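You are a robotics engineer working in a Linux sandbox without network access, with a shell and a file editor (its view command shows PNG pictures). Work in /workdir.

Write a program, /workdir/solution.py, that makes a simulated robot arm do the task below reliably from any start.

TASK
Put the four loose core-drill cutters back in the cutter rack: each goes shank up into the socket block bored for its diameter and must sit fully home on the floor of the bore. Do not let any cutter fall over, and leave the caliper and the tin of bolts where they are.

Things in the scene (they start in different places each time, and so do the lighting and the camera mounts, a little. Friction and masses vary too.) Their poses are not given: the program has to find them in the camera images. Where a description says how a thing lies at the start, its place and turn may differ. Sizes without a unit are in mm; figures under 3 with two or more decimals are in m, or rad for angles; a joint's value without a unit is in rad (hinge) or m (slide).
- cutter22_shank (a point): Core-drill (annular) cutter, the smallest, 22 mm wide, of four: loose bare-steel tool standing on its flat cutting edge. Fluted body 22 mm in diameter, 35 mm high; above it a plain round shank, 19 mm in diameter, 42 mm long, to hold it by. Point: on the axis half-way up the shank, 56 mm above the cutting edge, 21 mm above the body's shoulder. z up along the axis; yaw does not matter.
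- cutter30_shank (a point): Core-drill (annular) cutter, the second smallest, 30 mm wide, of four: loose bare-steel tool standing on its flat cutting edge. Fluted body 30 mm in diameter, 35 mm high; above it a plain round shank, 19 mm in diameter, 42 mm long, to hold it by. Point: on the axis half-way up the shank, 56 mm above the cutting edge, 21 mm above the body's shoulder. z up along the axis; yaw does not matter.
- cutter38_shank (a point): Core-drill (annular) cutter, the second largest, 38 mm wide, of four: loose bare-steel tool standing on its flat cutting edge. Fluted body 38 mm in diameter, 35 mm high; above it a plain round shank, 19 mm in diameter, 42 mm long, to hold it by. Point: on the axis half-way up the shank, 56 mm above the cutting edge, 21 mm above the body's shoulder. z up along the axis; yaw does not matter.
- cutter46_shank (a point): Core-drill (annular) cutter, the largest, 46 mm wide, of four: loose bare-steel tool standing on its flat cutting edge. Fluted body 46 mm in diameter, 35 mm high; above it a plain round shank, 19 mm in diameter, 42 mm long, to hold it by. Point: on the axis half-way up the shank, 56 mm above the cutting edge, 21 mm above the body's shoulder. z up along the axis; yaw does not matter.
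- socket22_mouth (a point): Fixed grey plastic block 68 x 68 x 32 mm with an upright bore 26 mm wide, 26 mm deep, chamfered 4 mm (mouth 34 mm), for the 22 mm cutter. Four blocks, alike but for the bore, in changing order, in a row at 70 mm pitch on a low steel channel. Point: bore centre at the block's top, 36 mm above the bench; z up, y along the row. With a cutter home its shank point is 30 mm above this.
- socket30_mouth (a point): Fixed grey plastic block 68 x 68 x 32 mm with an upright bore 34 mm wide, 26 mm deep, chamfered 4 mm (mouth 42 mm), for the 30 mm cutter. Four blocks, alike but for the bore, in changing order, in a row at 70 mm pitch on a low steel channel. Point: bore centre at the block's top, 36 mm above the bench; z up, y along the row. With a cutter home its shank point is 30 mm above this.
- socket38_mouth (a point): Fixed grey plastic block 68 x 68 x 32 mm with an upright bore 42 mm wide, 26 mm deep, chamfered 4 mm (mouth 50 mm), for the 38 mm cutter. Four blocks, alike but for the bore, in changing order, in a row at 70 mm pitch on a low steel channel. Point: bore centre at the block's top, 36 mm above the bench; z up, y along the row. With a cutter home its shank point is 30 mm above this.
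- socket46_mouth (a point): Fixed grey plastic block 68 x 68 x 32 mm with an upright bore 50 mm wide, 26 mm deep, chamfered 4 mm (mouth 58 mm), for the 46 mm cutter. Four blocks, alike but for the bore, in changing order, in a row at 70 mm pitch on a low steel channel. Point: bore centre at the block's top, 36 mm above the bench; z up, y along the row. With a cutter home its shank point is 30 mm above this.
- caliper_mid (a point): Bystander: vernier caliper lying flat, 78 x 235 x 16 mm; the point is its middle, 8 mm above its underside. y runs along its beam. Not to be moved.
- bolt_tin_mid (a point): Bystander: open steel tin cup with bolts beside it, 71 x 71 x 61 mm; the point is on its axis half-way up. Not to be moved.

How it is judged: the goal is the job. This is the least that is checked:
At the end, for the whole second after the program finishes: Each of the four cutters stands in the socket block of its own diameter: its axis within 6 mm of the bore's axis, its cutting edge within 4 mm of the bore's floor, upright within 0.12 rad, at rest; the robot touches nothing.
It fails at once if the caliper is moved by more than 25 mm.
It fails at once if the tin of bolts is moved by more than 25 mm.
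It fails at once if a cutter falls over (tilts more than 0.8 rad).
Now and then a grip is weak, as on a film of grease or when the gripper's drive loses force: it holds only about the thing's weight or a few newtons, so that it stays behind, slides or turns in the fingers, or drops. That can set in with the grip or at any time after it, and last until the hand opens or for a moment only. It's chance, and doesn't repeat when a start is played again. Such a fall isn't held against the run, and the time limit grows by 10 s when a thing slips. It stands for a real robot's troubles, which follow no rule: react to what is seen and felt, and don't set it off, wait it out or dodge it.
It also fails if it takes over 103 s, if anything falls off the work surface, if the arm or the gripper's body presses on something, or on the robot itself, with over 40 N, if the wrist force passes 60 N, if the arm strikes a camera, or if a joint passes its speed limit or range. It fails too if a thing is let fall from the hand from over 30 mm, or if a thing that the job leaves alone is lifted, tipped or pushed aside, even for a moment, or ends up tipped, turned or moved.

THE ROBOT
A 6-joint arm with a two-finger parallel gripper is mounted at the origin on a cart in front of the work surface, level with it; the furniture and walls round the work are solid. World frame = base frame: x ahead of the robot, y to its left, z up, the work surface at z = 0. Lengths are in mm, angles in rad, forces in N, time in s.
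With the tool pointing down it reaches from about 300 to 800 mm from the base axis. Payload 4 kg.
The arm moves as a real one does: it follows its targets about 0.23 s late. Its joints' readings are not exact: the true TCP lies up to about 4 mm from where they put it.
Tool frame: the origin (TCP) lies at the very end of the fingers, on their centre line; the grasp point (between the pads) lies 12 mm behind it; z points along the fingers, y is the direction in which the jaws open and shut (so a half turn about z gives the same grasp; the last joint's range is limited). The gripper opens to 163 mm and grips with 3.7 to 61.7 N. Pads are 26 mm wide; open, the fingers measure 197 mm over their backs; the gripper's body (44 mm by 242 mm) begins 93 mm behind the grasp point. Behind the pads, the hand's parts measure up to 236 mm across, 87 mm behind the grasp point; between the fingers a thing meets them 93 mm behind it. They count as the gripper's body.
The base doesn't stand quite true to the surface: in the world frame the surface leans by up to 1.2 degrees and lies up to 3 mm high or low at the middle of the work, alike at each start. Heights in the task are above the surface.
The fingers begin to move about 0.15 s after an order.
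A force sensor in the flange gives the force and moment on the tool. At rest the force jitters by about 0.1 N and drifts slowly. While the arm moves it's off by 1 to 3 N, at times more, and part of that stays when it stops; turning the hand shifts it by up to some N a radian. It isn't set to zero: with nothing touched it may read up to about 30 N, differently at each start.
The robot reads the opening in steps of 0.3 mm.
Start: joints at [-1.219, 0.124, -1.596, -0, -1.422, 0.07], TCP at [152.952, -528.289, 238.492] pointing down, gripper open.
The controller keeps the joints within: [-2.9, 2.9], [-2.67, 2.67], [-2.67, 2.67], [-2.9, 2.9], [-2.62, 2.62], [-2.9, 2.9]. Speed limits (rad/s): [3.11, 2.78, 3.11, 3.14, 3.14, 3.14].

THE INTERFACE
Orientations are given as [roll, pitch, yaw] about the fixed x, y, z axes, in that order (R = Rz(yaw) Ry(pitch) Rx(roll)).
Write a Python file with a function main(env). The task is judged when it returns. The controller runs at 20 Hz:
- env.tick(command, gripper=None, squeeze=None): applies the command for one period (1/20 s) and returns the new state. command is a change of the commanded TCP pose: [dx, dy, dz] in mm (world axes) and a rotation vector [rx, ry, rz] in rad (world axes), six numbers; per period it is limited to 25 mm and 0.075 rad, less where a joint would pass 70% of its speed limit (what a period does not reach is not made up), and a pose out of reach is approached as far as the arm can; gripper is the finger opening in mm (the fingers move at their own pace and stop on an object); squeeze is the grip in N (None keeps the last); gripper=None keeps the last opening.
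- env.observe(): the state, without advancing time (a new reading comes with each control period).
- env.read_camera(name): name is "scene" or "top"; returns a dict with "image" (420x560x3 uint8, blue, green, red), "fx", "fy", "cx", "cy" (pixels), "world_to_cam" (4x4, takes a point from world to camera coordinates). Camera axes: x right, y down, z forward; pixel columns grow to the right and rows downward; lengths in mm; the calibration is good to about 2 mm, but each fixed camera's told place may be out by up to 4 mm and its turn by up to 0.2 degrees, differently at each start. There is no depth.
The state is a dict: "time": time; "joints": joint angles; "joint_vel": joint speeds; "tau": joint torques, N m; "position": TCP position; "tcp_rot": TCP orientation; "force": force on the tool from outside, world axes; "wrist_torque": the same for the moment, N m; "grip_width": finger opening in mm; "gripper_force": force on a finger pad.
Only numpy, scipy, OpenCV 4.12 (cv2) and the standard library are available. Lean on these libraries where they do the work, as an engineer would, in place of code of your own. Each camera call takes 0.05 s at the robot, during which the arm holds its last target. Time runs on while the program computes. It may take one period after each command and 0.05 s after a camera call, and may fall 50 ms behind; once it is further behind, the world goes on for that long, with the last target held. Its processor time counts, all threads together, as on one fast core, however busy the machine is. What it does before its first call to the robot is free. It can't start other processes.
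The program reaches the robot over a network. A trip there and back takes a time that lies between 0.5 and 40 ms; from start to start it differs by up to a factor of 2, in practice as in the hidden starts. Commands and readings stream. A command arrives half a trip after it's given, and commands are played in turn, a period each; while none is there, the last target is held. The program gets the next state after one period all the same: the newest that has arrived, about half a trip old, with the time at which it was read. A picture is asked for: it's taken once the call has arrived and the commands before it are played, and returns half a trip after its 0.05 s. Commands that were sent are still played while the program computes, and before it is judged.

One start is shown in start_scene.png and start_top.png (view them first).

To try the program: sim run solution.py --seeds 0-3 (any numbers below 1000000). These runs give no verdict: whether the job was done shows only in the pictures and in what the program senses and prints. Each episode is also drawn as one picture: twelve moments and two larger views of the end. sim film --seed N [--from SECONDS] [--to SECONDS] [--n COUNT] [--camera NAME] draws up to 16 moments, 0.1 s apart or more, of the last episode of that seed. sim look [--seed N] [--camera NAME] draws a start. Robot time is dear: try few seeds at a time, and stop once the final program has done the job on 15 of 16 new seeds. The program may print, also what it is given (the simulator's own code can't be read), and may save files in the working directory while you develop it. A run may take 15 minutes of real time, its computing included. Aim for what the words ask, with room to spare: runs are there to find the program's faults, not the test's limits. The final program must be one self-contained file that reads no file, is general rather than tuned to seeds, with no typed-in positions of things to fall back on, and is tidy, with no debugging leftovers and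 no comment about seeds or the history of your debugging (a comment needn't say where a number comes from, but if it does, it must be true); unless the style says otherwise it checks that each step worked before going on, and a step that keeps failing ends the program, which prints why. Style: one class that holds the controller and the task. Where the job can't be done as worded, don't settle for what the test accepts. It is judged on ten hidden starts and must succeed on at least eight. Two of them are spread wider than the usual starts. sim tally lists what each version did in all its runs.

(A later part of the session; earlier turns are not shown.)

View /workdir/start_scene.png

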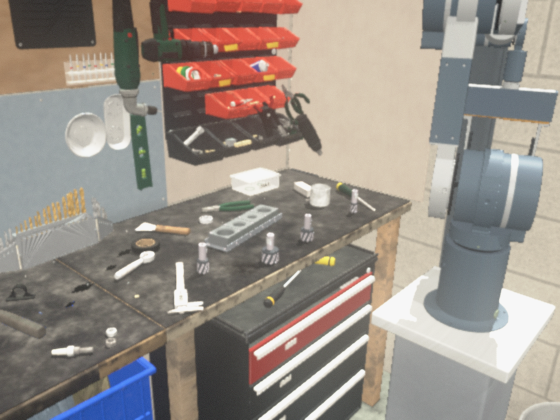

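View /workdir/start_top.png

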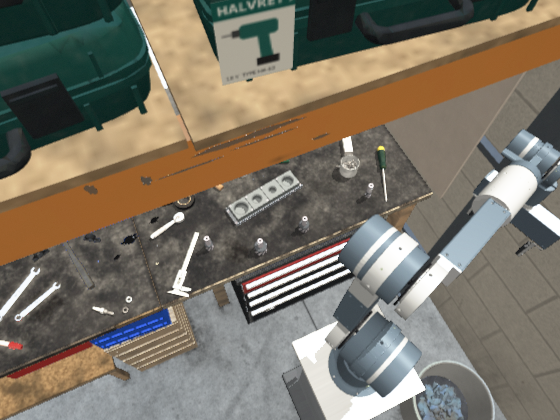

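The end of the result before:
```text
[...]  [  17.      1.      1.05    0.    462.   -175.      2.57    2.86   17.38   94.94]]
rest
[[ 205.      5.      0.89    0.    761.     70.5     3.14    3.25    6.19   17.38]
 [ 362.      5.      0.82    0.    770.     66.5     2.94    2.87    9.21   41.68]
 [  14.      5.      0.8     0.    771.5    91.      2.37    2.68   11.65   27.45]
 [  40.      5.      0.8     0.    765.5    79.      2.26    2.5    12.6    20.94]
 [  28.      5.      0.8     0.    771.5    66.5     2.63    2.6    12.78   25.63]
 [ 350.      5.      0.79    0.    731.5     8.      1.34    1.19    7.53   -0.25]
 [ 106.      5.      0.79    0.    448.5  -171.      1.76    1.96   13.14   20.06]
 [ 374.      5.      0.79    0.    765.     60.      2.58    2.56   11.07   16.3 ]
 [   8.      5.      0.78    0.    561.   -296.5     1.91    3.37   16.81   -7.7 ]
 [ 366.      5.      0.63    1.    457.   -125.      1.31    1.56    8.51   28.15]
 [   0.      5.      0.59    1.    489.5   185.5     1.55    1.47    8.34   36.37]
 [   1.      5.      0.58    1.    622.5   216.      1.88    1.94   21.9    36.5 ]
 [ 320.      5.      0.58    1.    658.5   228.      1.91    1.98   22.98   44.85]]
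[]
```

```bash
cd /workdir && cat -n solution.py
```

```bash
cd /workdir && cat feat.py; echo ------; cat off.py; echo -----; cat cmp.py; echo -----; cat ov.py; ls data | wc -l; sim tally
```

```text
     1	"""Put four core-drill cutters back into the sockets of their rack.
     2	
     3	The top camera finds the rack, the tin and the cutters. The arm is tied to the camera by centring one
     4	cutter between the fingers and seeing where it then stands. The cutters go in smallest first, so one
     5	that is taken for too small is stopped by its bore. Every insertion is felt, and the rack is inspected
     6	at the end.
     7	
     8	Lengths are in mm, in the bench frame: the base frame, tilted onto the work surface.
     9	"""
    10	import itertools
    11	from collections import Counter
    12	
    13	import cv2
    14	import numpy as np
    15	from scipy import ndimage, optimize, special
    16	from scipy.spatial.transform import Rotation
    17	
    18	# The work surface in the base frame, z = a x + b y + c, measured by touching it with the fingertips.
    19	BENCH_PLANE = (-0.0069, 0.0129, 6.1)
    20	SEARCH_X, SEARCH_Y = (400, 850), (-510, 510)
    21	CLOCK = np.arange(12) * np.pi / 6
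    22	
    23	SIZES = (22, 30, 38, 46)
    24	SHANK, BODY_TOP, CUTTER_TOP = 19, 35, 77
    25	RACK_TOP, BORE_FLOOR, BLOCK_HALF = 36, 10, 34
    26	BLOCK_OFFSETS = np.array([-105.0, -35.0, 35.0, 105.0])
    27	TIN_RADIUS, TIN_TOP = 35.5, 61
    28	CAPTURE = 2.3                 # a cutter further off its bore's axis stops at the mouth, chamfer or not
    29	
    30	PERIOD = 0.05
    31	FINGER_THICKNESS, PAD_HALF = 17, 13
    32	YAW_RANGE = (-2.0, 1.15)      # keeps the last joint inside its range, at work and when parked
    33	PARK = (150, -400, 220)       # out of the cameras' way, and clear of the shelving post at any yaw
    34	BASE_CLEARANCE = 400          # moves bend round the arm's own base at this radius
    35	PRESS_DRAG = 0.12             # force felt towards the base per newton of pressing straight down
    36	
    37	# Heights of the fingertips.
    38	TRAVEL_HEIGHT = 112           # above every cutter
    39	GRIP_HEIGHT = 42              # on the shank of a cutter that stands on the bench
    40	GAUGE_HEIGHT = 24             # on its body; clears the caliper
    41	HOME_HEIGHT = 56              # the tips get this low round a shank only if the body is well inside its bore
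    42	# Heights of a carried cutter's edge.
    43	CARRY_HEIGHT = 45             # over the bench: a short way to fall
    44	CROSS_HEIGHT = 72             # over the rack: clears it however far the shank has slid in the fingers
    45	OVER_ALL_HEIGHT = 122         # the same for the other cutters, when there is no way round them
    46	# The way into a bore as (height of the edge, mm/s): slow where the rim and the floor are expected.
    47	INSERTION = [(RACK_TOP + 7, 40), (RACK_TOP - 3, 13), (BORE_FLOOR + 4, 25), (BORE_FLOOR - 4, 10)]
    48	
    49	SHANK_OPENING, BODY_OPENING = 36, 58
    50	HOLD_FORCE, SLIDING_FORCE = 15, 5
    51	SURE_MARGIN = 8               # lead over the next best ordering of the sizes that needs no gauging
    52	TRIES = 4
    53	LAST_LOOK_BY = 95             # s; later than this, a last look would overrun the time allowed
    54	
    55	
    56	class StepFailed(Exception):
    57	    """A step did not work; the message says why."""
    58	
    59	
    60	class CutterRacker:
    61	    def __init__(self, env):
    62	        self.env = env
    63	        self.state = env.observe()
    64	        slope_x, slope_y, height = BENCH_PLANE
    65	        self.tilt = Rotation.from_rotvec([slope_y, -slope_x, 0])
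    66	        self.bench = np.eye(4)
    67	        self.bench[:3, :3], self.bench[2, 3] = self.tilt.as_matrix(), height
    68	        self.offset = np.zeros(3)     # where the arm reads a point minus where the top camera sees it
    69	        self.target, self.target_rot = self.position(), self.rotation()
    70	        self.yaw = self.state["tcp_rot"][2]
    71	        self.holding = False
    72	        self.grip_height = GRIP_HEIGHT    # fingertips above the held cutter's edge
    73	
    74	        self.views = {}
    75	        self.rack = None              # x, y, yaw
    76	        self.tin = None
    77	        self.sockets = {}             # size -> xy
    78	        self.cutters = {}             # size -> xy
    79	        self.evidence = {}            # size -> how well that cutter fits each of SIZES
    80	        self.seated = set()
    81	        self.failures = Counter()
    82	
    83	        # How likely it is that the bores lie off their seen places by each of these shifts.
    84	        steps = np.arange(-10, 10.1, 0.5)
    85	        self.shifts = self.grid(steps, steps, 0)[..., :2]
    86	        square = (self.shifts ** 2).sum(axis=-1)
    87	        self.shift_prior = np.exp(-square / (2 * 1.5 ** 2)) + 0.06 * np.exp(-square / (2 * 4.0 ** 2))
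    88	        self.shift_belief = self.shift_prior.copy()
    89	
    90	    def log(self, text):
    91	        print(f"[{self.state['time']:5.1f} s] {text}")
    92	
    93	    # ------------------------------------------------------------- geometry
    94	
    95	    @staticmethod
    96	    def grid(xs, ys, height):
    97	        return np.stack(np.broadcast_arrays(xs[:, None], ys[None, :], float(height)), axis=-1)
    98	
    99	    def bench_grid(self, pitch, height):
   100	        return self.grid(np.arange(*SEARCH_X, pitch), np.arange(*SEARCH_Y, pitch), height)
   101	
   102	    @staticmethod
   103	    def rays(angles):
   104	        return np.stack([np.cos(angles), np.sin(angles)], axis=-1)
   105	
   106	    def arc(self, centre, radius, height, angles):
   107	        return np.c_[centre + radius * self.rays(angles), np.full(len(angles), height)]
   108	
   109	    @staticmethod
   110	    def turned(angle, xy):
   111	        """Points turned about the origin."""
   112	        return xy @ np.array([[np.cos(angle), np.sin(angle)], [-np.sin(angle), np.cos(angle)]])
   113	
   114	    # ------------------------------------------------------------------ arm
   115	
   116	    def position(self):
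   117	        return self.tilt.inv().apply(self.state["position"] - self.bench[:3, 3]) - self.offset
   118	
   119	    def rotation(self):
   120	        return self.tilt.inv() * Rotation.from_euler("xyz", self.state["tcp_rot"])
   121	
   122	    def force(self):
   123	        return self.tilt.inv().apply(self.state["force"])
   124	
   125	    def step(self, position=None, gripper=None, squeeze=None):
   126	        """One control period, the tool pointing at the bench. Raises if a held cutter is lost."""
   127	        position = self.target if position is None else np.array(position, float)
   128	        rotation = Rotation.from_euler("xyz", [np.pi, 0, self.yaw])
   129	        turn = (rotation * self.target_rot.inv()).as_rotvec()
   130	        command = np.r_[self.tilt.apply(position - self.target), self.tilt.apply(turn)]
   131	        self.state = self.env.tick(command, gripper, squeeze)
   132	        self.target, self.target_rot = position, rotation
   133	        if self.holding and self.state["grip_width"] < SHANK - 3:
   134	            self.holding = False
   135	            self.step([*self.target[:2], max(self.target[2], self.position()[2] + 6)], gripper=SHANK_OPENING)
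   136	            raise StepFailed("the cutter slipped out of the fingers")
   137	
   138	    def wait(self, seconds):
   139	        for _ in range(round(seconds / PERIOD)):
   140	            self.step()
   141	
   142	    def move(self, goal, yaw=None, speed=400, gripper=None):
   143	        """Send the target along a line, starting and stopping smoothly."""
   144	        path = np.linspace(self.target, goal, 40)
   145	        path[:, :2] *= np.maximum(1, BASE_CLEARANCE / np.linalg.norm(path[:, :2], axis=1, keepdims=True))
   146	        along = np.r_[0, np.cumsum(np.linalg.norm(np.diff(path, axis=0), axis=1))]
   147	        start_yaw = self.yaw
   148	        turn = 0 if yaw is None else yaw - start_yaw
   149	        cruise = max(along[-1] / speed, abs(turn) / 1.3, 2 * PERIOD)
   150	        ramp = np.hanning(11 if cruise > 0.3 else 7)[1:-1]
   151	        rate = np.convolve(np.ones(int(np.ceil(cruise / PERIOD))), ramp)
   152	        for share in np.cumsum(rate) / rate.sum():
   153	            self.yaw = start_yaw + share * turn
   154	            self.step([np.interp(share * along[-1], along, axis) for axis in path.T], gripper)
   155	
   156	    def adopt_pose(self):
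   157	        """Take the resting arm's pose as the target, since commands are only changes of the target."""
   158	        self.target, self.target_rot = self.position(), self.rotation()
   159	
   160	    def settle(self, tolerance):
   161	        """Wait until the arm has caught up with its target; if it comes to rest short of it, make that up."""
   162	        goal = self.target
   163	        for _ in range(2):
   164	            for _ in range(24):
   165	                if np.linalg.norm(self.position() - goal) < tolerance:
   166	                    return
   167	                self.step()
   168	            self.adopt_pose()
   169	            self.move(goal, speed=100)
   170	        raise StepFailed(f"the arm does not get to {goal.round()}")
   171	
   172	    def resting_force(self):
   173	        readings = []
   174	        for _ in range(4):
   175	            self.step()
   176	            readings.append(self.force())
   177	        return np.mean(readings, axis=0)
   178	
   179	    def lower(self, stages, zero, limit):
   180	        """Go straight down through (height, speed) stages; return whether a force over the limit stopped it."""
   181	        heights = [self.target[2]]
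   182	        for height, speed in stages:
   183	            while heights[-1] > height:
   184	                heights.append(max(height, heights[-1] - speed * PERIOD))
   185	        for height in heights[1:] + heights[-1:] * 14:
   186	            self.step([*self.target[:2], height])
   187	            if np.linalg.norm(self.force() - zero) > limit:
   188	                self.step([*self.target[:2], self.position()[2] + 0.5])
   189	                return True
   190	            if self.position()[2] < heights[-1] + 1.5:
   191	                break
   192	        return False
   193	
   194	    def close_fingers(self):
   195	        """Close gently until the fingers stop; return the opening."""
   196	        order, widths = self.state["grip_width"], []
   197	        while len(widths) < 8 or np.ptp(widths[-5:]) > 0.7:
   198	            order = max(order - 2.5, 0)
   199	            self.step(gripper=order, squeeze=HOLD_FORCE)
   200	            widths.append(self.state["grip_width"])
   201	        self.step(gripper=0)
   202	        return self.state["grip_width"]
   203	
   204	    def open_fingers(self, opening):
   205	        self.holding = False
   206	        for _ in range(30):
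   207	            self.step(gripper=opening, squeeze=2 * HOLD_FORCE)
   208	            if self.state["grip_width"] > opening - 3:
   209	                return
   210	        raise StepFailed("the fingers do not open")
   211	
   212	    def rise(self):
   213	        if self.target[2] < TRAVEL_HEIGHT - 1:
   214	            self.move([*self.target[:2], TRAVEL_HEIGHT], speed=180)
   215	
   216	    def park_and_look(self):
   217	        self.rise()
   218	        self.move(PARK)
   219	        self.settle(10)
   220	        self.look()
   221	
   222	    # --------------------------------------------------------------- images
   223	
   224	    def look(self):
   225	        for name in ("top", "scene"):
   226	            shot = self.env.read_camera(name)
   227	            pose = shot["world_to_cam"] @ self.bench
   228	            lens = np.array([[shot["fx"], 0, shot["cx"]], [0, shot["fy"], shot["cy"]], [0, 0, 1]])
   229	            self.views[name] = {"image": shot["image"].astype(np.float32), "projection": lens @ pose[:3],
   230	                                "eye": np.linalg.inv(pose)[:3, 3]}
   231	
   232	    def project(self, camera, points):
   233	        matrix = self.views[camera]["projection"]
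   234	        pixels = points @ matrix[:, :3].T + matrix[:, 3]
   235	        return pixels[..., :2] / pixels[..., 2:]
   236	
   237	    def sample(self, camera, points):
   238	        """The colours a camera sees at an array of 3D points."""
   239	        pixels = self.project(camera, points).astype(np.float32).reshape(len(points), -1, 2)
   240	        colours = cv2.remap(self.views[camera]["image"], pixels, None, cv2.INTER_LINEAR,
   241	                            borderMode=cv2.BORDER_REPLICATE)
   242	        return colours.reshape(points.shape)
   243	
   244	    def whiteness(self, camera, points):
   245	        """High on steel and light grey; low on the dark bench and on coloured things."""
   246	        return self.sample(camera, points).min(axis=-1)
   247	
   248	    def bearing(self, camera, xy):
   249	        """Heading in which a camera looks at a point."""
   250	        ray = xy - self.views[camera]["eye"][:2]
   251	        return np.arctan2(ray[1], ray[0])
   252	
   253	    # --------------------------------------------------------- rack and tin
   254	
   255	    def rack_points(self, pose, local):
   256	        return np.c_[pose[:2] + self.turned(pose[2], local), np.full(len(local), RACK_TOP)]
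   257	
   258	    def rack_distance(self, xy):
   259	        """Distance of points from the outline of the row of blocks."""
   260	        local = np.abs(self.turned(-self.rack[2], xy - self.rack[:2]))
   261	        return np.linalg.norm(np.maximum(local - (BLOCK_HALF, BLOCK_OFFSETS[-1] + BLOCK_HALF), 0), axis=-1)
   262	
   263	    @staticmethod
   264	    def is_shelf(colours):
   265	        """The orange shelf, which can hide the rack's far side from the top camera."""
   266	        return (colours[..., 0] < 0.55 * colours[..., 2] - 10) & (colours[..., 1] > 0.4 * colours[..., 2])
   267	
   268	    def rack_edges(self, bores):
   269	        """For each block, points on its top face's outline and half-way down its chamfer, and normals off the face."""
   270	        circle = self.rays(np.arange(32) * np.pi / 16)
   271	        side = np.c_[np.full(16, BLOCK_HALF), np.linspace(-30, 30, 16)]
   272	        square = np.vstack([self.turned(k * np.pi / 2, side) for k in range(4)])
   273	        normals = np.r_[np.repeat(circle[::8], len(side), axis=0), -circle]
   274	        points = [np.r_[square, circle * (size / 2 + 4)] + (0, offset) for size, offset in zip(bores, BLOCK_OFFSETS)]
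   275	        return np.array(points), np.array([normals] * len(points))
   276	
   277	    def guess_rack(self, light):
   278	        """A few rough poses at which the slopes of brightness agree with the rack's edges, in any order of bores."""
   279	        pitch = 2.5
   280	        cells = self.bench_grid(pitch, RACK_TOP)
   281	        flat = ndimage.map_coordinates(light, np.moveaxis(self.project("top", cells), -1, 0)[::-1], order=1)
   282	        slopes = np.nan_to_num(np.gradient(flat)).astype(np.float32)
< truncated lines 283-491 >
...arry(self, size):
   492	        """Corners (x, y, height of the cutting edge) of a way round the other things to above the socket."""
   493	        start, goal = self.cutters[size], self.sockets[size]
   494	        # A route runs over the bench by way of one corner to a gate beside the rack, and from there over the rack.
   495	        gates = [goal + self.turned(self.rack[2], np.array([side * (BLOCK_HALF + size / 2 + 8), along]))
   496	                 for side in (-1, 1) for along in (-40, 0, 40)]
   497	        detours = self.grid(np.arange(-120, 121, 20.0), np.arange(-200, 201, 20.0), 0)[..., :2].reshape(-1, 2)
   498	        gates, detours = np.repeat(gates, len(detours), axis=0), np.tile(detours, (len(gates), 1))
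   499	        vias = (start + gates) / 2 + detours
   500	        routes = np.stack(np.broadcast_arrays(start, vias, gates, goal), axis=1)
   501	        legs = np.diff(routes, axis=1)
   502	        points = routes[:, :-1, None] + np.linspace(0, 1, 25)[:, None] * legs[:, :, None]
   503	        room = self.clearance(size, points, GRIP_HEIGHT).min(axis=(1, 2))
   504	        beside_rack = self.rack_distance(points[:, :2]).min(axis=(1, 2)) - size / 2
   505	        cost = (np.linalg.norm(legs, axis=-1) @ (1, 1, 3) + 30 * detours.any(axis=1)
   506	                + 20 * np.maximum(40 - room, 0) + 4 * np.maximum(6 - beside_rack, 0))
   507	        best = cost.argmin()
   508	        gate = gates[best]
   509	        if room[best] < 32:
   510	            return [(*start, OVER_ALL_HEIGHT), (*goal, OVER_ALL_HEIGHT), (*goal, CROSS_HEIGHT)]
   511	        corners = [start, vias[best], gate] if detours[best].any() else [start, gate]
   512	        if beside_rack[best] < 5:
   513	            return [(*xy, CROSS_HEIGHT) for xy in corners + [goal]]
   514	        return [(*xy, CARRY_HEIGHT) for xy in corners] + [(*gate, CROSS_HEIGHT), (*goal, CROSS_HEIGHT)]
   515	
   516	    def entry_chance(self, shift):
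   517	        """For each shift the bore may have, the chance that a cutter held at the given shift goes in."""
   518	        return special.expit((CAPTURE - np.linalg.norm(self.shifts - shift, axis=-1)) / 0.35)
   519	
   520	    def best_shift(self):
   521	        """The shift at which the cutter is most likely to go in."""
   522	        chances = cv2.filter2D(self.shift_belief, -1, self.entry_chance(0), borderType=cv2.BORDER_CONSTANT)
   523	        return self.shifts.reshape(-1, 2)[chances.argmax()]
   524	
   525	    def note_miss(self, shift, felt):
   526	        """A cutter stopped on the rim: the bore is elsewhere, probably where the sideways force points."""
   527	        outward = self.target[:2] / np.linalg.norm(self.target[:2])
   528	        lean = felt[:2] / max(felt[2], 8) + PRESS_DRAG * outward
   529	        lean /= max(np.linalg.norm(lean), 0.12)
   530	        towards = self.shifts - shift
   531	        agreement = towards @ lean / (np.linalg.norm(towards, axis=-1) + 0.1)
   532	        self.shift_belief *= (1 - self.entry_chance(shift)) * np.exp(2.5 * agreement)
   533	
   534	    def note_entry(self, shift):
   535	        """Keep what was learnt for the next bore, less sharply."""
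   536	        belief = ndimage.gaussian_filter(self.shift_belief * self.entry_chance(shift), 2)
   537	        self.shift_belief = belief / belief.sum() + 0.15 * self.shift_prior / self.shift_prior.sum()
   538	
   539	    # ------------------------------------------------------------- handling
   540	
   541	    def reach(self, xy, yaw, opening, height, top=CUTTER_TOP):
   542	        """Bring the open fingers down round an upright cutter."""
   543	        self.rise()
   544	        self.move([*xy, TRAVEL_HEIGHT], yaw, gripper=opening)
   545	        self.move([*xy, top + 14], speed=150)
   546	        self.settle(2.5)
   547	        if self.lower([(top - 6, 30), (height, 50)], self.force(), 7):
   548	            raise StepFailed("the fingers met something on the way down")
   549	
   550	    def pinch(self, opening):
   551	        """Close on what stands between the fingers, which centres it, and open again; return its width."""
   552	        width = self.close_fingers()
   553	        self.open_fingers(opening)
   554	        return width
   555	
   556	    def calibrate(self):
   557	        """Centre a cutter under the tool with two crosswise pinches, then see where the camera puts it."""
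   558	        rooms = {size: self.clearance(size, xy, GRIP_HEIGHT) for size, xy in self.cutters.items()}
   559	        # Best is one near the rack, wide enough to slide without rocking, with room to turn the hand.
   560	        size = min(SIZES, key=lambda s: (np.linalg.norm(self.cutters[s] - self.rack[:2]) - 7 * s
   561	                                         + 25 * max(60 - rooms[s], 0)))
   562	        place, opening = self.cutters[size], np.clip(2 * (rooms[size] - 30), 46, 60)
   563	        self.move([*place, TRAVEL_HEIGHT], -np.pi / 2, gripper=opening)
   564	        self.wait(0.9)
   565	        self.adopt_pose()
   566	        self.reach(place, self.yaw, opening, GRIP_HEIGHT)
   567	        widths = [self.pinch(opening)]
   568	        self.move(self.target, 0)
   569	        self.wait(0.2)
   570	        widths.append(self.pinch(opening))
   571	        if abs(np.array(widths) - SHANK).max() > 2:
   572	            raise StepFailed(f"pinched {widths[0]:.1f} and {widths[1]:.1f} mm instead of a shank")
   573	        self.park_and_look()
   574	        seen = min(self.find_shanks(), key=lambda xy: np.linalg.norm(xy - place), default=np.inf)
   575	        if np.linalg.norm(seen - place) > 25:
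   576	            raise StepFailed("the centred cutter is not to be seen")
   577	        shift = np.r_[place - seen, 0]
   578	        self.offset, self.target = self.offset + shift, self.target - shift
   579	        self.cutters[size] = seen
   580	        self.log(f"the arm reads {self.offset[0]:+.1f}, {self.offset[1]:+.1f} mm from the camera")
   581	
   582	    def gauge_room(self, size):
   583	        return self.choose_yaw(size, self.cutters[size], BODY_OPENING, GAUGE_HEIGHT)[1]
   584	
   585	    def gauge(self, size):
   586	        """Measure the body of a loose cutter with the fingers."""
   587	        yaw, _ = self.choose_yaw(size, self.cutters[size], BODY_OPENING, GAUGE_HEIGHT)
   588	        self.reach(self.cutters[size], yaw, BODY_OPENING, GAUGE_HEIGHT)
   589	        width = self.pinch(BODY_OPENING)
   590	        fits = abs(np.array(SIZES) - width) < 3.5
   591	        if not fits.any():
   592	            raise StepFailed(f"gauged {width:.1f} mm, which is no cutter's width")
   593	        self.evidence[size] = self.evidence[size] + 1000 * fits
   594	        self.log(f"the cutter taken for {size} mm gauges {width:.1f} mm")
   595	
   596	    def settle_sizes(self):
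   597	        """Gauge cutters until the sizes are beyond doubt, as far as the fingers have room."""
   598	        for _ in SIZES:
   599	            doubtful = [size for size in self.assign_sizes() if self.gauge_room(size) > 4]
   600	            if not doubtful:
   601	                return
   602	            self.gauge(max(doubtful, key=self.gauge_room))
   603	
   604	    def pick(self, size):
   605	        yaw, _ = self.choose_yaw(size, self.cutters[size], SHANK_OPENING, GRIP_HEIGHT)
   606	        self.reach(self.cutters[size], yaw, SHANK_OPENING, GRIP_HEIGHT)
   607	        for _ in range(TRIES):
   608	            width = self.close_fingers()
   609	            if abs(width - SHANK) > 2:
   610	                raise StepFailed(f"gripped {width:.1f} mm instead of a shank")
   611	            if self.state["gripper_force"] > 0.85 * HOLD_FORCE:
   612	                self.holding, self.grip_height = True, GRIP_HEIGHT
   613	                return
   614	            self.log(f"the grip on cutter {size} is weak ({self.state['gripper_force']:.1f} N); gripping again")
   615	            self.open_fingers(SHANK_OPENING)
   616	        raise StepFailed("the grip stays weak")
   617	
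   618	    def carry(self, corners):
   619	        for x, y, edge in corners:
   620	            self.move([x, y, edge + self.grip_height], speed=180)
   621	
   622	    def lower_cutter(self, stages, zero):
   623	        """Lower the held cutter through (height of its edge, speed) stages until it touches something."""
   624	        self.lower([(edge + self.grip_height, speed) for edge, speed in stages], zero, 4.5)
   625	
   626	    def slide_down(self, zero):
   627	        """Slide a loose grip down the shank: the tips get to home height unless the body is still outside."""
   628	        self.step(squeeze=SLIDING_FORCE)
   629	        self.wait(0.2)
   630	        self.lower([(BORE_FLOOR + GRIP_HEIGHT - 2, 14)], zero, 20)
   631	        self.step(squeeze=HOLD_FORCE)
   632	
   633	    def insert(self, size):
   634	        """Lower the held cutter to the floor of its bore, tapping round for it if need be; return whether it is in."""
   635	        socket = self.sockets[size]
   636	        # Once one bore is found the others are well known, and many misses point to a wrong size instead.
   637	        for tap in range(4 if self.seated and not self.failures[f"cutter {size}"] else 6):
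   638	            shift = self.best_shift()
   639	            if tap or shift.any():
   640	                self.move([*(socket + shift), self.target[2] - 2], speed=60)
   641	            self.settle(2)
   642	            zero = self.resting_force()
   643	            self.lower_cutter(INSERTION, zero)
   644	            edge = self.position()[2] - self.grip_height
   645	            # A stop at an odd height, or again and again, may be the floor, the shank having slid in the fingers.
   646	            if self.position()[2] > HOME_HEIGHT and (abs(edge - RACK_TOP) > 1.5 or tap == 3):
   647	                self.log(f"cutter {size} stops {edge - BORE_FLOOR:.0f} mm high; sliding the fingers down its shank")
   648	                self.slide_down(zero)
   649	            if self.position()[2] < HOME_HEIGHT:
   650	                self.note_entry(shift)
   651	                return True
   652	            self.note_miss(self.position()[:2] - socket, self.resting_force() - zero)
   653	            self.grip_height = self.position()[2] - RACK_TOP
   654	            self.log(f"cutter {size} meets the rim at {shift[0]:+.1f}, {shift[1]:+.1f} mm")
   655	            self.move(self.target + (0, 0, 10), speed=60)
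   656	        return False
   657	
   658	    def put_back(self, corners):
   659	        """Return the held cutter to where it came from."""
   660	        self.carry(corners[::-1])
   661	        self.settle(2)
   662	        self.lower_cutter([(8, 35), (-8, 12)], self.resting_force())
   663	        self.open_fingers(SHANK_OPENING)
   664	
   665	    def felt_home(self, size):
   666	        """Whether the fingers find a shank over the socket, at the height of a seated cutter's."""
   667	        yaw, _ = self.choose_yaw(size, self.sockets[size], SHANK_OPENING, GRIP_HEIGHT + BORE_FLOOR)
   668	        self.reach(self.sockets[size], yaw, SHANK_OPENING, GRIP_HEIGHT + BORE_FLOOR, CUTTER_TOP + BORE_FLOOR)
   669	        return abs(self.pinch(SHANK_OPENING) - SHANK) < 2
   670	
   671	    def transfer(self, size):
   672	        corners, belief = self.plan_carry(size), self.shift_belief.copy()
   673	        self.pick(size)
   674	        self.carry(corners)
   675	        if self.insert(size):
   676	            self.open_fingers(SHANK_OPENING)
   677	            self.mark_seated(size)
   678	            return
   679	        self.put_back(corners)
   680	        if self.gauge_room(size) > 4:
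   681	            self.gauge(size)
   682	        else:
   683	            self.evidence[size][SIZES.index(size)] -= 30
   684	        tried = self.cutters[size]
   685	        self.assign_sizes()
   686	        if self.cutters[size] is not tried:
   687	            self.shift_belief = belief    # the misses of a wrong cutter say nothing about the bore
   688	        self.count_failure(f"cutter {size}", "it does not go into its bore")
   689	
   690	    # ------------------------------------------------------------------ job
   691	
   692	    def count_failure(self, step, reason):
   693	        self.failures[step] += 1
   694	        if self.failures[step] >= TRIES:
   695	            raise StepFailed(f"{step} failed {TRIES} times, last because {reason}")
   696	        self.log(f"{step}: {reason}; trying again")
   697	
   698	    def back_off(self, step, reason):
   699	        """After a failed step, open the empty hand, withdraw and take new pictures."""
   700	        if self.holding:
   701	            raise StepFailed(f"{step}: {reason}, with a cutter in the hand")
   702	        self.open_fingers(max(SHANK_OPENING, self.state["grip_width"]))
   703	        self.count_failure(step, reason)
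   704	        self.park_and_look()
   705	
   706	    def prepare(self):
   707	        self.look()
   708	        while True:
   709	            try:
   710	                self.survey()
   711	                self.calibrate()
   712	                self.settle_sizes()
   713	                return
   714	            except StepFailed as reason:
   715	                self.back_off("measuring", reason)
   716	
   717	    def inspect(self):
   718	        """Check every socket once more, unless the shelf hides it."""
   719	        self.park_and_look()
   720	        for size, xy in self.sockets.items():
   721	            if self.seen_home(size):
   722	                continue
   723	            end = self.arc(xy, 14, CUTTER_TOP + BORE_FLOOR, CLOCK)
   724	            if self.is_shelf(self.sample("top", end)).any():
   725	                self.log(f"the shelf hides cutter {size}; it was felt home")
   726	            elif not self.felt_home(size):
   727	                raise StepFailed(f"cutter {size} is not home in its socket")
   728	        self.log("all four cutters are home")
   729	
   730	    def run(self):
   731	        self.prepare()
   732	        while len(self.seated) < len(SIZES):
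   733	            size = min(set(SIZES) - self.seated)
   734	            try:
   735	                self.transfer(size)
   736	            except StepFailed as reason:
   737	                hand = self.position()[:2]
   738	                self.back_off(f"cutter {size}", reason)
   739	                self.find_again(size, hand)
   740	        if self.state["time"] < LAST_LOOK_BY:
   741	            self.inspect()
   742	        else:
   743	            self.log("all four cutters were felt home; no time is left for a last look")
   744	
   745	
   746	def main(env):
   747	    racker = CutterRacker(env)
   748	    try:
   749	        racker.run()
   750	    except StepFailed as reason:
   751	        racker.log(f"giving up: {reason}")
   752	    if not racker.holding:
   753	        racker.rise()
   754	    racker.wait(0.5)
```

```text
from off import *
import cv2
rows=[]
for f in sorted(glob.glob('data/s*')):
    r=solution.CutterRacker(Env(f));r.look();r.find_rack();r.find_tin()
    points=r.bench_grid(1.5,77);light=r.whiteness('top',points)
    loc=cv2.medianBlur(light.astype('u1'),61);ratio=cv2.blur(light,(9,9))/(loc+1.);br=ratio>1.3
    rings=[(q,xy,0) for q,xy in r.whole_rings(points,light,br)]+[(q,xy,1) for q,xy in r.merged_rings(points,light,br)];pl=[]
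    for q,xy,k in sorted(rings,key=lambda a:-a[0]):
        if r.rack_distance(xy)>5 and all(np.linalg.norm(xy-o)>40 for o in [r.tin,*pl]):
            pl.append(xy);i,j=np.round((xy-(400,-510))/1.5).astype(int).clip(0,np.array(light.shape)-1)
            rows.append([int(f[6:9]),len(pl),q,k,*xy,ratio[i,j],cv2.blur(light,(9,9))[i,j]/np.median(light),r.size_evidence(xy).max(),r.match_ring(xy,77,1)[2]])
R=np.array(rows);np.save('feat.npy',R)
T=R[R[:,1]<=4];print('top4 weakest');print(T[np.argsort(T[:,2])][:22]);print(T[np.argsort(T[:,6])][:5]);print(T[np.argsort(T[:,8])][:8]);print('rest');F=R[R[:,1]>4];print(F[np.argsort(-F[:,2])][:40])
print([s for s in np.unique(R[:,0]) if (R[:,0]==s).sum()<4])
------
import pickle,numpy as np,glob,time,sys
from scipy import ndimage
import solution
np.set_printoptions(precision=2,suppress=True,linewidth=170)
class Env:
    def __init__(s,f): s.d=pickle.load(open(f,'rb'))
    def observe(s): return s.d['state']
    def read_camera(s,n): return s.d[n][0]
if __name__=='__main__':
  from size import L
  for i,f in enumerate(sorted(glob.glob('data/s*'))):
    r=solution.CutterRacker(Env(f));r.log=lambda t:0;t=time.process_time();r.survey();t=time.process_time()-t
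    sc=r.find_tin();pk=np.sort(sc[(sc==ndimage.maximum_filter(sc,25))])[::-1][:2]
    lab=sorted(r.cutters,key=lambda k:-r.cutters[k][1])
    print(i,round(t,2),lab==L[i] if i<24 else lab,r.rack,r.tin,pk,np.array([q for q,_ in r.find_shanks()[:6]]),[(len(p[0]),p[1]) for p in map(r.plan_carry,solution.SIZES)])
-----
from off import *
import v17
for f in sorted(glob.glob('data/s*')):
    r=solution.CutterRacker(Env(f));r.look();t=time.process_time();r.survey();t=time.process_time()-t;p=r.find_shanks()
    o=v17.CutterRacker(Env(f));o.look()
    try:
        o.survey();dc=max(np.linalg.norm(r.cutters[k]-o.cutters[k]) for k in r.cutters);ds=max(np.linalg.norm(r.sockets[k]-o.sockets[k]) for k in r.cutters)
    except v17.StepFailed: dc=ds=99
    if len(p)!=4 or dc>0 or ds>1.5: print(f[6:9],round(t,2),dc,round(ds,1),p[4:],r.cutters if dc else '',r.assign_sizes())
-----
from off import *
import cv2
S=solution;T=[]
for f in sorted(glob.glob('data/s*'))[int(sys.argv[1]):int(sys.argv[2])]:
    r=S.CutterRacker(Env(f));r.log=lambda t:0;r.look();r.survey()
    o=np.clip(r.sample('top',r.grid(np.arange(800,420,-1.7),np.arange(400,-440,-1.7),36))*1.25,0,255).astype('u1')
    px=lambda xy:(int((400-xy[1])/1.7),int((800-xy[0])/1.7))
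    for k in S.SIZES:
        p=px(r.cutters[k]);cv2.putText(o,str(k),(p[0]-34,p[1]+5),0,.4,(0,255,0));p=px(r.sockets[k]);cv2.putText(o,str(k),(p[0]-8,p[1]-22),0,.4,(0,255,255));cv2.circle(o,p,1,(0,0,255))
    cv2.circle(o,px(r.tin),21,(0,0,255));cv2.putText(o,f[6:9],(4,15),0,.5,(255,255,0));T.append(o)
cv2.imwrite('z.png',np.vstack([np.hstack(T[i:i+4]) for i in range(0,len(T),4)]))
151
versions 1-7: 76 runs
version 8, dev.py: 1 runs, on seeds 7; peak wrist force 25 N, highest fall 1 mm, largest shift of a thing to be left alone 0 mm
version 9, dev.py: 1 runs, on seeds 3; peak wrist force 1 N, highest fall 0 mm, largest shift of a thing to be left alone 0 mm
version 10, dev.py: 1 runs, on seeds 3; peak wrist force 11 N, highest fall 0 mm, largest shift of a thing to be left alone 0 mm
version 11, dev.py: 4 runs, on seeds 4,20,26,52; peak wrist force 18 N, highest fall 0 mm, largest shift of a thing to be left alone 0 mm
version 12, dev.py: 1 runs, on seeds 8; peak wrist force 25 N, highest fall 0 mm, largest shift of a thing to be left alone 0 mm
version 13, dev.py: 1 runs, on seeds 9; peak wrist force 2 N, highest fall 50 mm, largest shift of a thing to be left alone 0 mm
version 14, dev.py: 1 runs, on seeds 10; peak wrist force 27 N, highest fall 0 mm, largest shift of a thing to be left alone 0 mm
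version 15, dev.py: 1 runs, on seeds 11; peak wrist force 12 N, highest fall 43 mm, largest shift of a thing to be left alone 0 mm
version 16, dev.py: 1 runs, on seeds 10; peak wrist force 26 N, highest fall 0 mm, largest shift of a thing to be left alone 0 mm
version 17, solution.py: 16 runs, on seeds 100-115; peak wrist force 23 N, highest fall 0 mm, largest shift of a thing to be left alone 0 mm
version 18, solution.py as it stands: 9 runs, on seeds 110,200-207; peak wrist force 14 N, highest fall 0 mm, largest shift of a thing to be left alone 0 mm
version 19, grab.py: 90 runs, on seeds 300-389; peak wrist force 0 N, highest fall 0 mm, largest shift of a thing to be left alone 0 mm
```

```bash
cd /workdir && sed -n 283,491p solution.py
```

```bash
cd /workdir && time python3 feat.py
```

```text
        slopes /= np.hypot(*slopes) + 0.08
        points, normals = (np.reshape(part, (-1, 2)) for part in zip(*(self.rack_edges([size] * 4) for size in SIZES)))
        bins = (np.arange(-60, 62) - 0.5) * pitch
        yaws = np.arange(-0.72, 0.73, 0.03)
        scores = []
        for yaw in yaws:
            kernels = (np.histogram2d(*self.turned(yaw, points).T, bins, weights=-component)[0]
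                       for component in self.turned(yaw, normals).T)
            scores.append(sum(cv2.filter2D(slope, -1, kernel, borderType=cv2.BORDER_CONSTANT)
                              for slope, kernel in zip(slopes, kernels)))
        score, yaw = np.max(scores, axis=0), yaws[np.argmax(scores, axis=0)]
        peaks = score == ndimage.maximum_filter(score, 5)
        return np.c_[cells[peaks][:, :2], yaw[peaks]][np.argsort(-score[peaks])[:12]]

    def find_rack(self):
        """Fit the edges of the blocks and tell the bores apart, by ratios of brightness, which shadows keep."""
        image = self.views["top"]["image"]
        light = np.where(ndimage.binary_dilation(self.is_shelf(image)), np.nan, np.log(image.mean(axis=-1) + 1))

        def contrast(pose, points, normals):
            """How much darker it is just off each block's face than on it."""
            inner, outer = (ndimage.map_coordinates(light, self.project("top", side).T[::-1], order=1) for side in
                            (self.rack_points(pose, (points + d * normals).reshape(-1, 2)) for d in (-2, 2)))
            return np.tanh(np.nan_to_num(inner - outer) / 0.3).reshape(len(points), -1).mean(axis=1)

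        alike = [self.rack_edges([size] * 4) for size in SIZES]
        scale = np.array([1, 1, 0.01])

        def refine(pose):
            for _ in range(2):
                fits = np.transpose([contrast(pose, *edges) for edges in alike])
                bores = [SIZES[k] for k in optimize.linear_sum_assignment(fits, maximize=True)[1]]
                edges = self.rack_edges(bores)
                fit = optimize.minimize(lambda d: -contrast(pose + d * scale, *edges).mean(), np.zeros(3),
                                        method="Nelder-Mead",
                                        options={"initial_simplex": 3 * np.eye(4, 3), "xatol": 0.05})
                pose = pose + fit.x * scale
            return -fit.fun, pose, bores

        quality, pose, bores = max(map(refine, self.guess_rack(light)), key=lambda fit: fit[0])
        if quality < 0.2:
            raise StepFailed("the rack is not to be seen")
        self.rack = pose
        self.sockets = dict(zip(bores, self.rack_points(pose, np.c_[np.zeros(4), BLOCK_OFFSETS])[:, :2]))

    def find_tin(self):
        """The tin is a cylinder that is light all over in both views, with darker bench round its outline."""
        points = self.bench_grid(4.0, 0)
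        score = np.zeros(points.shape[:2])
        for camera, gap in (("top", 5), ("scene", 9)):
            away = self.bearing(camera, points[..., :2].mean(axis=(0, 1)))
            bench = np.median(self.whiteness(camera, points))
            inside, steps = [], []
            for angle in CLOCK + np.pi / 12:
                height = TIN_TOP if np.cos(angle) > 0 else 0      # the far half of the rim, the near half of the foot
                middle, inner, outer = (
                    np.clip(self.whiteness(camera, points + [*self.rays(away + angle) * radius, z]) / bench, 1, 1.6)
                    for radius, z in ((22, TIN_TOP / 2), (TIN_RADIUS - gap, height), (TIN_RADIUS + gap, height)))
                inside += [middle, inner]
                steps.append(inner - outer)
            score += np.mean(inside, axis=0) - 2 * np.std(inside, axis=0) + np.mean(steps, axis=0)
        score[self.rack_distance(points[..., :2]) < TIN_RADIUS - 5] = 0
        self.tin = points.reshape(-1, 3)[score.argmax(), :2]

    # -------------------------------------------------------------- cutters

    def ring_template(self, pitch):
        """The bright, hollow end of a shank as the top camera sees it, and the offsets of its cells."""
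        steps = np.arange(-round(14 / pitch), round(14 / pitch) + 1) * pitch
        offsets = self.grid(steps, steps, 0)[..., :2]
        radius = np.linalg.norm(offsets, axis=-1)
        ring = ((radius > 3.2) & (radius < SHANK / 2)).astype(np.float32)
        return cv2.GaussianBlur(ring, (0, 0), 1.6 / pitch), offsets

    def match_ring(self, near, height, reach, extent=14):
        """The best shank end within reach of a point: its place, its likeness, and how much darker its hole is."""
        pitch = 0.5
        template, offsets = self.ring_template(pitch)
        radius = np.linalg.norm(offsets, axis=-1)
        behind = self.turned(-self.bearing("top", near), offsets)[..., 0] > -2
        clear_of_shank = (radius < 7) | (behind & (radius < extent))
        steps = np.arange(-14 - reach, 14 + reach + pitch / 2, pitch)
        patch = self.sample("top", self.grid(near[0] + steps, near[1] + steps, height)).mean(axis=-1)
        score = cv2.matchTemplate(patch, template, cv2.TM_CCOEFF_NORMED, mask=clear_of_shank.astype(np.float32))
        score = np.nan_to_num(score, posinf=0)
        xy = near + np.array(np.unravel_index(score.argmax(), score.shape)) * pitch - reach
        rim = self.sample("top", self.arc(xy, 6.3, height, CLOCK)).mean()
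        return xy, score.max(), rim - self.sample("top", np.array([[*xy, height]])).mean()

    def whole_rings(self, points, light, bright):
        """Shank ends that stand out from the bench, as (quality, place)."""
        template, _ = self.ring_template(1.5)
        score = np.pad(cv2.matchTemplate(light, template, cv2.TM_CCOEFF_NORMED), len(template) // 2)
        peaks = (score == ndimage.maximum_filter(score, 15)) & (score > 0.55) & bright
        for near, rough in zip(points[peaks][:, :2], score[peaks]):
            xy, fine, hole = self.match_ring(near, CUTTER_TOP, 4)
            quality = (rough + fine) / 2 + np.clip(hole, -20, 20) / 200
            if quality > 0.78:
                yield quality, xy

    def merged_rings(self, points, light, bright):
        """Shank ends that partly merge with something light behind them, told by their holes, as (quality, place)."""
        radius = np.linalg.norm(self.ring_template(1.5)[1], axis=-1)
        rim = (abs(radius - 5.5) < 0.8) / np.sum(abs(radius - 5.5) < 0.8)
        mean = cv2.filter2D(light, -1, rim)
        depth = (mean - light - np.sqrt(abs(cv2.filter2D(light ** 2, -1, rim) - mean ** 2))) / (mean + 1)
        for near in points[(depth == ndimage.maximum_filter(depth, 11)) & (depth > 0.08) & bright][:, :2]:
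            xy, likeness, _ = self.match_ring(near, CUTTER_TOP, 2, extent=7)
            ring, around = (self.whiteness("top", self.arc(xy, r, CUTTER_TOP, CLOCK)) for r in (6, 13))
            if likeness > 0.7 and np.sort(around)[2] < 0.55 * ring.mean():
                yield 0.8 * likeness, xy

    def find_shanks(self):
        """Places of the cutters that stand on the bench, the most convincing first."""
        points = self.bench_grid(1.5, CUTTER_TOP)
        light = self.whiteness("top", points)
        bright = cv2.blur(light, (9, 9)) > 1.9 * np.median(light)
        rings = [*self.whole_rings(points, light, bright), *self.merged_rings(points, light, bright)]
        places = []
        for _, xy in sorted(rings, key=lambda ring: -ring[0]):
            if self.rack_distance(xy) > 5 and all(np.linalg.norm(xy - other) > 40 for other in [self.tin, *places]):
                places.append(xy)
        return places

    def seen_home(self, size):
        _, likeness, hole = self.match_ring(self.sockets[size], CUTTER_TOP + BORE_FLOOR, 5)
        return likeness > 0.6 and hole > 10

    def size_evidence(self, xy):
        """For each size, the strength of the edge where the body's shoulder would end."""
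        flank = np.linspace(0.9, 2.0, 8)
        angles = self.bearing("top", xy) + np.r_[flank, -flank]
        evidence = []
        for size in SIZES:
            inner, outer = (self.sample("top", self.arc(xy, size / 2 + d, BODY_TOP - 2, angles)) for d in (-2, 2))
            shade = (inner - outer).mean(axis=1)
            tint = abs(inner - outer - shade[:, None]).sum(axis=1)
            evidence.append(np.minimum(abs(shade) + 2 * tint, 30).mean())
        return np.array(evidence)

    def assign_sizes(self):
        """Give each loose cutter the size that suits the evidence best; return the sizes still in doubt."""
        loose = [size for size in SIZES if size not in self.seated]
        totals = {order: sum(self.evidence[old][SIZES.index(new)] for old, new in zip(loose, order))
                  for order in itertools.permutations(loose)}
        best = max(totals, key=totals.get)
        for table in (self.cutters, self.evidence):
            table.update({new: table[old] for old, new in zip(loose, best)})
        rivals = [order for order in totals if totals[order] > totals[best] - SURE_MARGIN]
        return {size for order in rivals for size, other in zip(best, order) if size != other}

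    def survey(self):
        self.find_rack()
        self.find_tin()
        places = self.find_shanks()
        if len(places) < len(SIZES):
            raise StepFailed(f"only {len(places)} cutters are to be seen")
        self.cutters = dict(zip(SIZES, places))
        self.evidence = {size: self.size_evidence(xy) for size, xy in self.cutters.items()}
        self.assign_sizes()

    def find_again(self, size, hand):
        """See where the loose cutters stand after a mishap with this one, which the hand had at the given place."""
        places = self.find_shanks()

        def claim(near, reach):
            distances = [np.linalg.norm(xy - near) for xy in places]
            return places.pop(np.argmin(distances)) if min(distances, default=reach) < reach else None

        for other in set(SIZES) - self.seated - {size}:
            place = claim(self.cutters[other], 20)
            if place is not None:
                self.cutters[other] = place
        place = claim(hand, 130)
        if place is not None and not self.seen_home(size):
            self.cutters[size] = place
        elif self.seen_home(size) or (np.linalg.norm(hand - self.sockets[size]) < 15 and self.felt_home(size)):
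            self.mark_seated(size)
        else:
            raise StepFailed(f"cutter {size} stands neither on the bench nor in its socket; it may have fallen over")

    def mark_seated(self, size):
        self.cutters[size] = self.sockets[size]
        self.seated.add(size)
        self.log(f"cutter {size} is in its socket")

    # ------------------------------------------------------------- planning

    def clearance(self, size, xy, height):
        """Distance from points to everything but this cutter that comes near the given height."""
        gaps = [np.linalg.norm(xy - self.tin, axis=-1) - TIN_RADIUS - 4]
        for other, place in self.cutters.items():
            if other != size:
                shoulder = BODY_TOP + BORE_FLOOR * (other in self.seated)
                gaps.append(np.linalg.norm(xy - place, axis=-1) - (other if height < shoulder + 4 else SHANK) / 2)
        if height < RACK_TOP + 4:
            gaps.append(self.rack_distance(xy))
        return np.min(gaps, axis=0)

    def choose_yaw(self, size, xy, opening, height):
        """A yaw that leaves the open fingers room round a cutter and needs little turning, and that room."""
        outline = np.array([(x, side * (opening / 2 + y)) for x in (-PAD_HALF, 0, PAD_HALF)
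                            for y in (0, FINGER_THICKNESS) for side in (-1, 1)])
        yaws = np.linspace(*YAW_RANGE, 37)
        rooms = np.array([self.clearance(size, xy + self.turned(yaw, outline), height).min() for yaw in yaws])
        best = np.argmax(np.minimum(rooms, 18) - 2 * abs(yaws - self.yaw))
        return yaws[best], rooms[best]

    def plan_carry(self, size):
```

```text
top4 weakest
[[ 110.      4.      0.64    1.    564.5  -289.5     2.13    2.97   27.4    42.6 ]
 [ 359.      4.      0.71    1.    574.     52.      2.31    1.69   28.34   40.04]
 [ 378.      4.      0.87    0.    534.5  -140.5     2.52    2.88   29.45   43.79]
 [ 359.      3.      0.88    0.    596.   -120.      3.02    2.82   29.51   40.68]
 [ 359.      2.      0.88    0.    547.5  -276.5     2.69    2.75   27.84   37.6 ]
 [ 111.      4.      0.88    0.    575.   -278.5     2.5     2.63   29.16   51.2 ]
 [  52.      4.      0.88    0.    611.5    15.5     1.71    3.08   30.     46.77]
 [ 388.      4.      0.89    0.    582.   -252.      2.02    2.31   22.14   47.88]
 [ 205.      4.      0.89    0.    496.   -189.5     2.69    2.74   29.11   57.11]
 [ 385.      4.      0.9     0.    542.   -263.5     1.96    2.71   30.     65.49]
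 [ 366.      4.      0.9     0.    582.5  -266.5     2.37    3.04   29.19   69.67]
 [  52.      3.      0.9     0.    538.   -208.5     2.75    3.1    29.25   61.  ]
 [ 205.      3.      0.9     0.    570.    -87.5     1.66    1.84   27.09   28.88]
 [ 378.      3.      0.91    0.    557.     23.      2.8     2.77   26.65   68.11]
 [ 307.      4.      0.91    0.    552.5  -150.      2.24    2.62   27.22   46.84]
 [ 111.      3.      0.92    0.    515.5  -155.      2.5     2.71   28.04   34.4 ]
 [ 359.      1.      0.92    0.    464.5    94.5     2.99    1.75   30.     35.17]
 [ 388.      3.      0.92    0.    493.   -101.      1.95    2.28   28.61   69.35]
 [ 378.      2.      0.92    0.    536.    152.5     2.69    2.8    25.51   75.61]
 [ 378.      1.      0.92    0.    607.    -79.5     1.81    2.8    25.67   69.82]
 [ 205.      2.      0.92    0.    554.    -14.5     2.65    2.1    30.     59.07]
 [  20.      4.      0.93    0.    482.5    28.5     2.89    2.78   27.14   33.51]]
[[205.     3.     0.9    0.   570.   -87.5    1.66   1.84  27.09  28.88]
 [ 52.     4.     0.88   0.   611.5   15.5    1.71   3.08  30.    46.77]
 [367.     2.     1.     0.   584.5    3.5    1.79   1.95  21.96  47.24]
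 [378.     1.     0.92   0.   607.   -79.5    1.81   2.8   25.67  69.82]
 [388.     1.     0.97   0.   543.   150.     1.88   2.36  28.16  41.76]]
[[  31.      1.      1.06    0.    533.   -105.      2.35    2.81   10.04   74.42]
 [  24.      1.      1.06    0.    469.   -174.      2.54    2.89   13.96   94.37]
 [  48.      2.      1.05    0.    550.5  -149.5     2.74    3.14   14.95   56.37]
 [ 326.      1.      1.06    0.    528.5  -143.      2.38    2.66   15.21  100.44]
 [ 305.      3.      1.05    0.    490.5  -166.5     2.4     2.6    15.96   50.94]
 [ 369.      3.      1.05    0.    526.    132.5     2.69    2.61   16.43   68.7 ]
 [  21.      3.      1.04    0.    495.5  -233.      2.36    2.46   17.36   74.75]
 [  17.      1.      1.05    0.    462.   -175.      2.57    2.86   17.38   94.94]]
rest
[[ 205.      5.      0.89    0.    761.     70.5     3.14    3.25    6.19   17.38]
 [ 362.      5.      0.82    0.    770.     66.5     2.94    2.87    9.21   41.68]
 [  14.      5.      0.8     0.    771.5    91.      2.37    2.68   11.65   27.45]
 [  40.      5.      0.8     0.    765.5    79.      2.26    2.5    12.6    20.94]
 [  28.      5.      0.8     0.    771.5    66.5     2.63    2.6    12.78   25.63]
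 [ 350.      5.      0.79    0.    731.5     8.      1.34    1.19    7.53   -0.25]
 [ 106.      5.      0.79    0.    448.5  -171.      1.76    1.96   13.14   20.06]
 [ 374.      5.      0.79    0.    765.     60.      2.58    2.56   11.07   16.3 ]
 [   8.      5.      0.78    0.    561.   -296.5     1.91    3.37   16.81   -7.7 ]
 [ 366.      5.      0.63    1.    457.   -125.      1.31    1.56    8.51   28.15]
 [   0.      5.      0.59    1.    489.5   185.5     1.55    1.47    8.34   36.37]
 [   1.      5.      0.58    1.    622.5   216.      1.88    1.94   21.9    36.5 ]
 [ 320.      5.      0.58    1.    658.5   228.      1.91    1.98   22.98   44.85]]
[]

real	1m55.950s
user	1m55.643s
sys	0m0.991s
```

```bash
cd /workdir && cp solution.py v18.py && python3 - <<'E'
s=open('solution.py').read()
old=s[s.index("        bright = cv2.blur(light, (9, 9)) > 1.9"):s.index("            if self.rack_distance(xy) > 5 and all(")]
new='''        # Brightness is judged against the bench nearby, as a cutter may stand in the arm's shadow.
        bright = cv2.blur(light, (9, 9)) > 1.4 * (cv2.medianBlur(light.astype(np.uint8), 61) + 1.0)
        rings = [*self.whole_rings(points, light, bright), *self.merged_rings(points, light, bright)]
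        places = []
        # A body below the ring tells a cutter from other ring-shaped things.
        for _, xy in sorted(rings, key=lambda ring: -ring[0] - 0.02 * self.size_evidence(ring[1]).max()):
'''
open('solution.py','w').write(s.replace(old,new))
E
cat > cmp2.py <<'E'
from off import *
import v18
T=[]
for f in sorted(glob.glob('data/s*')):
    r=solution.CutterRacker(Env(f));r.look();t=time.process_time();r.survey();T.append(time.process_time()-t);p=r.find_shanks()
    o=v18.CutterRacker(Env(f));o.look();o.rack=r.rack;o.tin=r.tin;q=o.find_shanks()[:4]
    d=max(min(np.linalg.norm(a-b) for b in q) for a in p[:4])
    doubt=r.assign_sizes()
    if d>0 or len(p)!=4 or doubt: print(f[6:9],round(d,1),p[4:],doubt)
print(max(T),np.mean(T))
E
python3 cmp2.py; ls data | sort | awk '{print NR-1, $0}' | sed -n '57,64p;148,151p'
```

```text
000 0.0 [array([489.5, 185.5])] set()
001 0.0 [array([622.5, 216. ])] set()
008 0.0 [array([ 561. , -296.5])] set()
014 0.0 [array([771.5,  91. ])] set()
020 0.0 [] {22, 30}
028 0.0 [array([771.5,  66.5])] set()
031 0.0 [] {38, 46, 22}
040 0.0 [array([765.5,  79. ])] set()
052 0.0 [] {22, 30}
106 0.0 [array([ 448.5, -171. ])] set()
205 74.7 [array([761. ,  70.5])] set()
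320 0.0 [array([658.5, 228. ])] set()
344 0.0 [] {22, 30}
359 251.6 [] {22, 30}
362 0.0 [array([770. ,  66.5])] {22, 30}
374 0.0 [array([765.,  60.])] set()
0.841158930000006 0.7335731793377486
56 s106.pkl
57 s110.pkl
58 s111.pkl
59 s205.pkl
60 s206.pkl
61 s300.pkl
62 s301.pkl
63 s302.pkl
147 s386.pkl
148 s387.pkl
149 s388.pkl
150 s389.pkl
```

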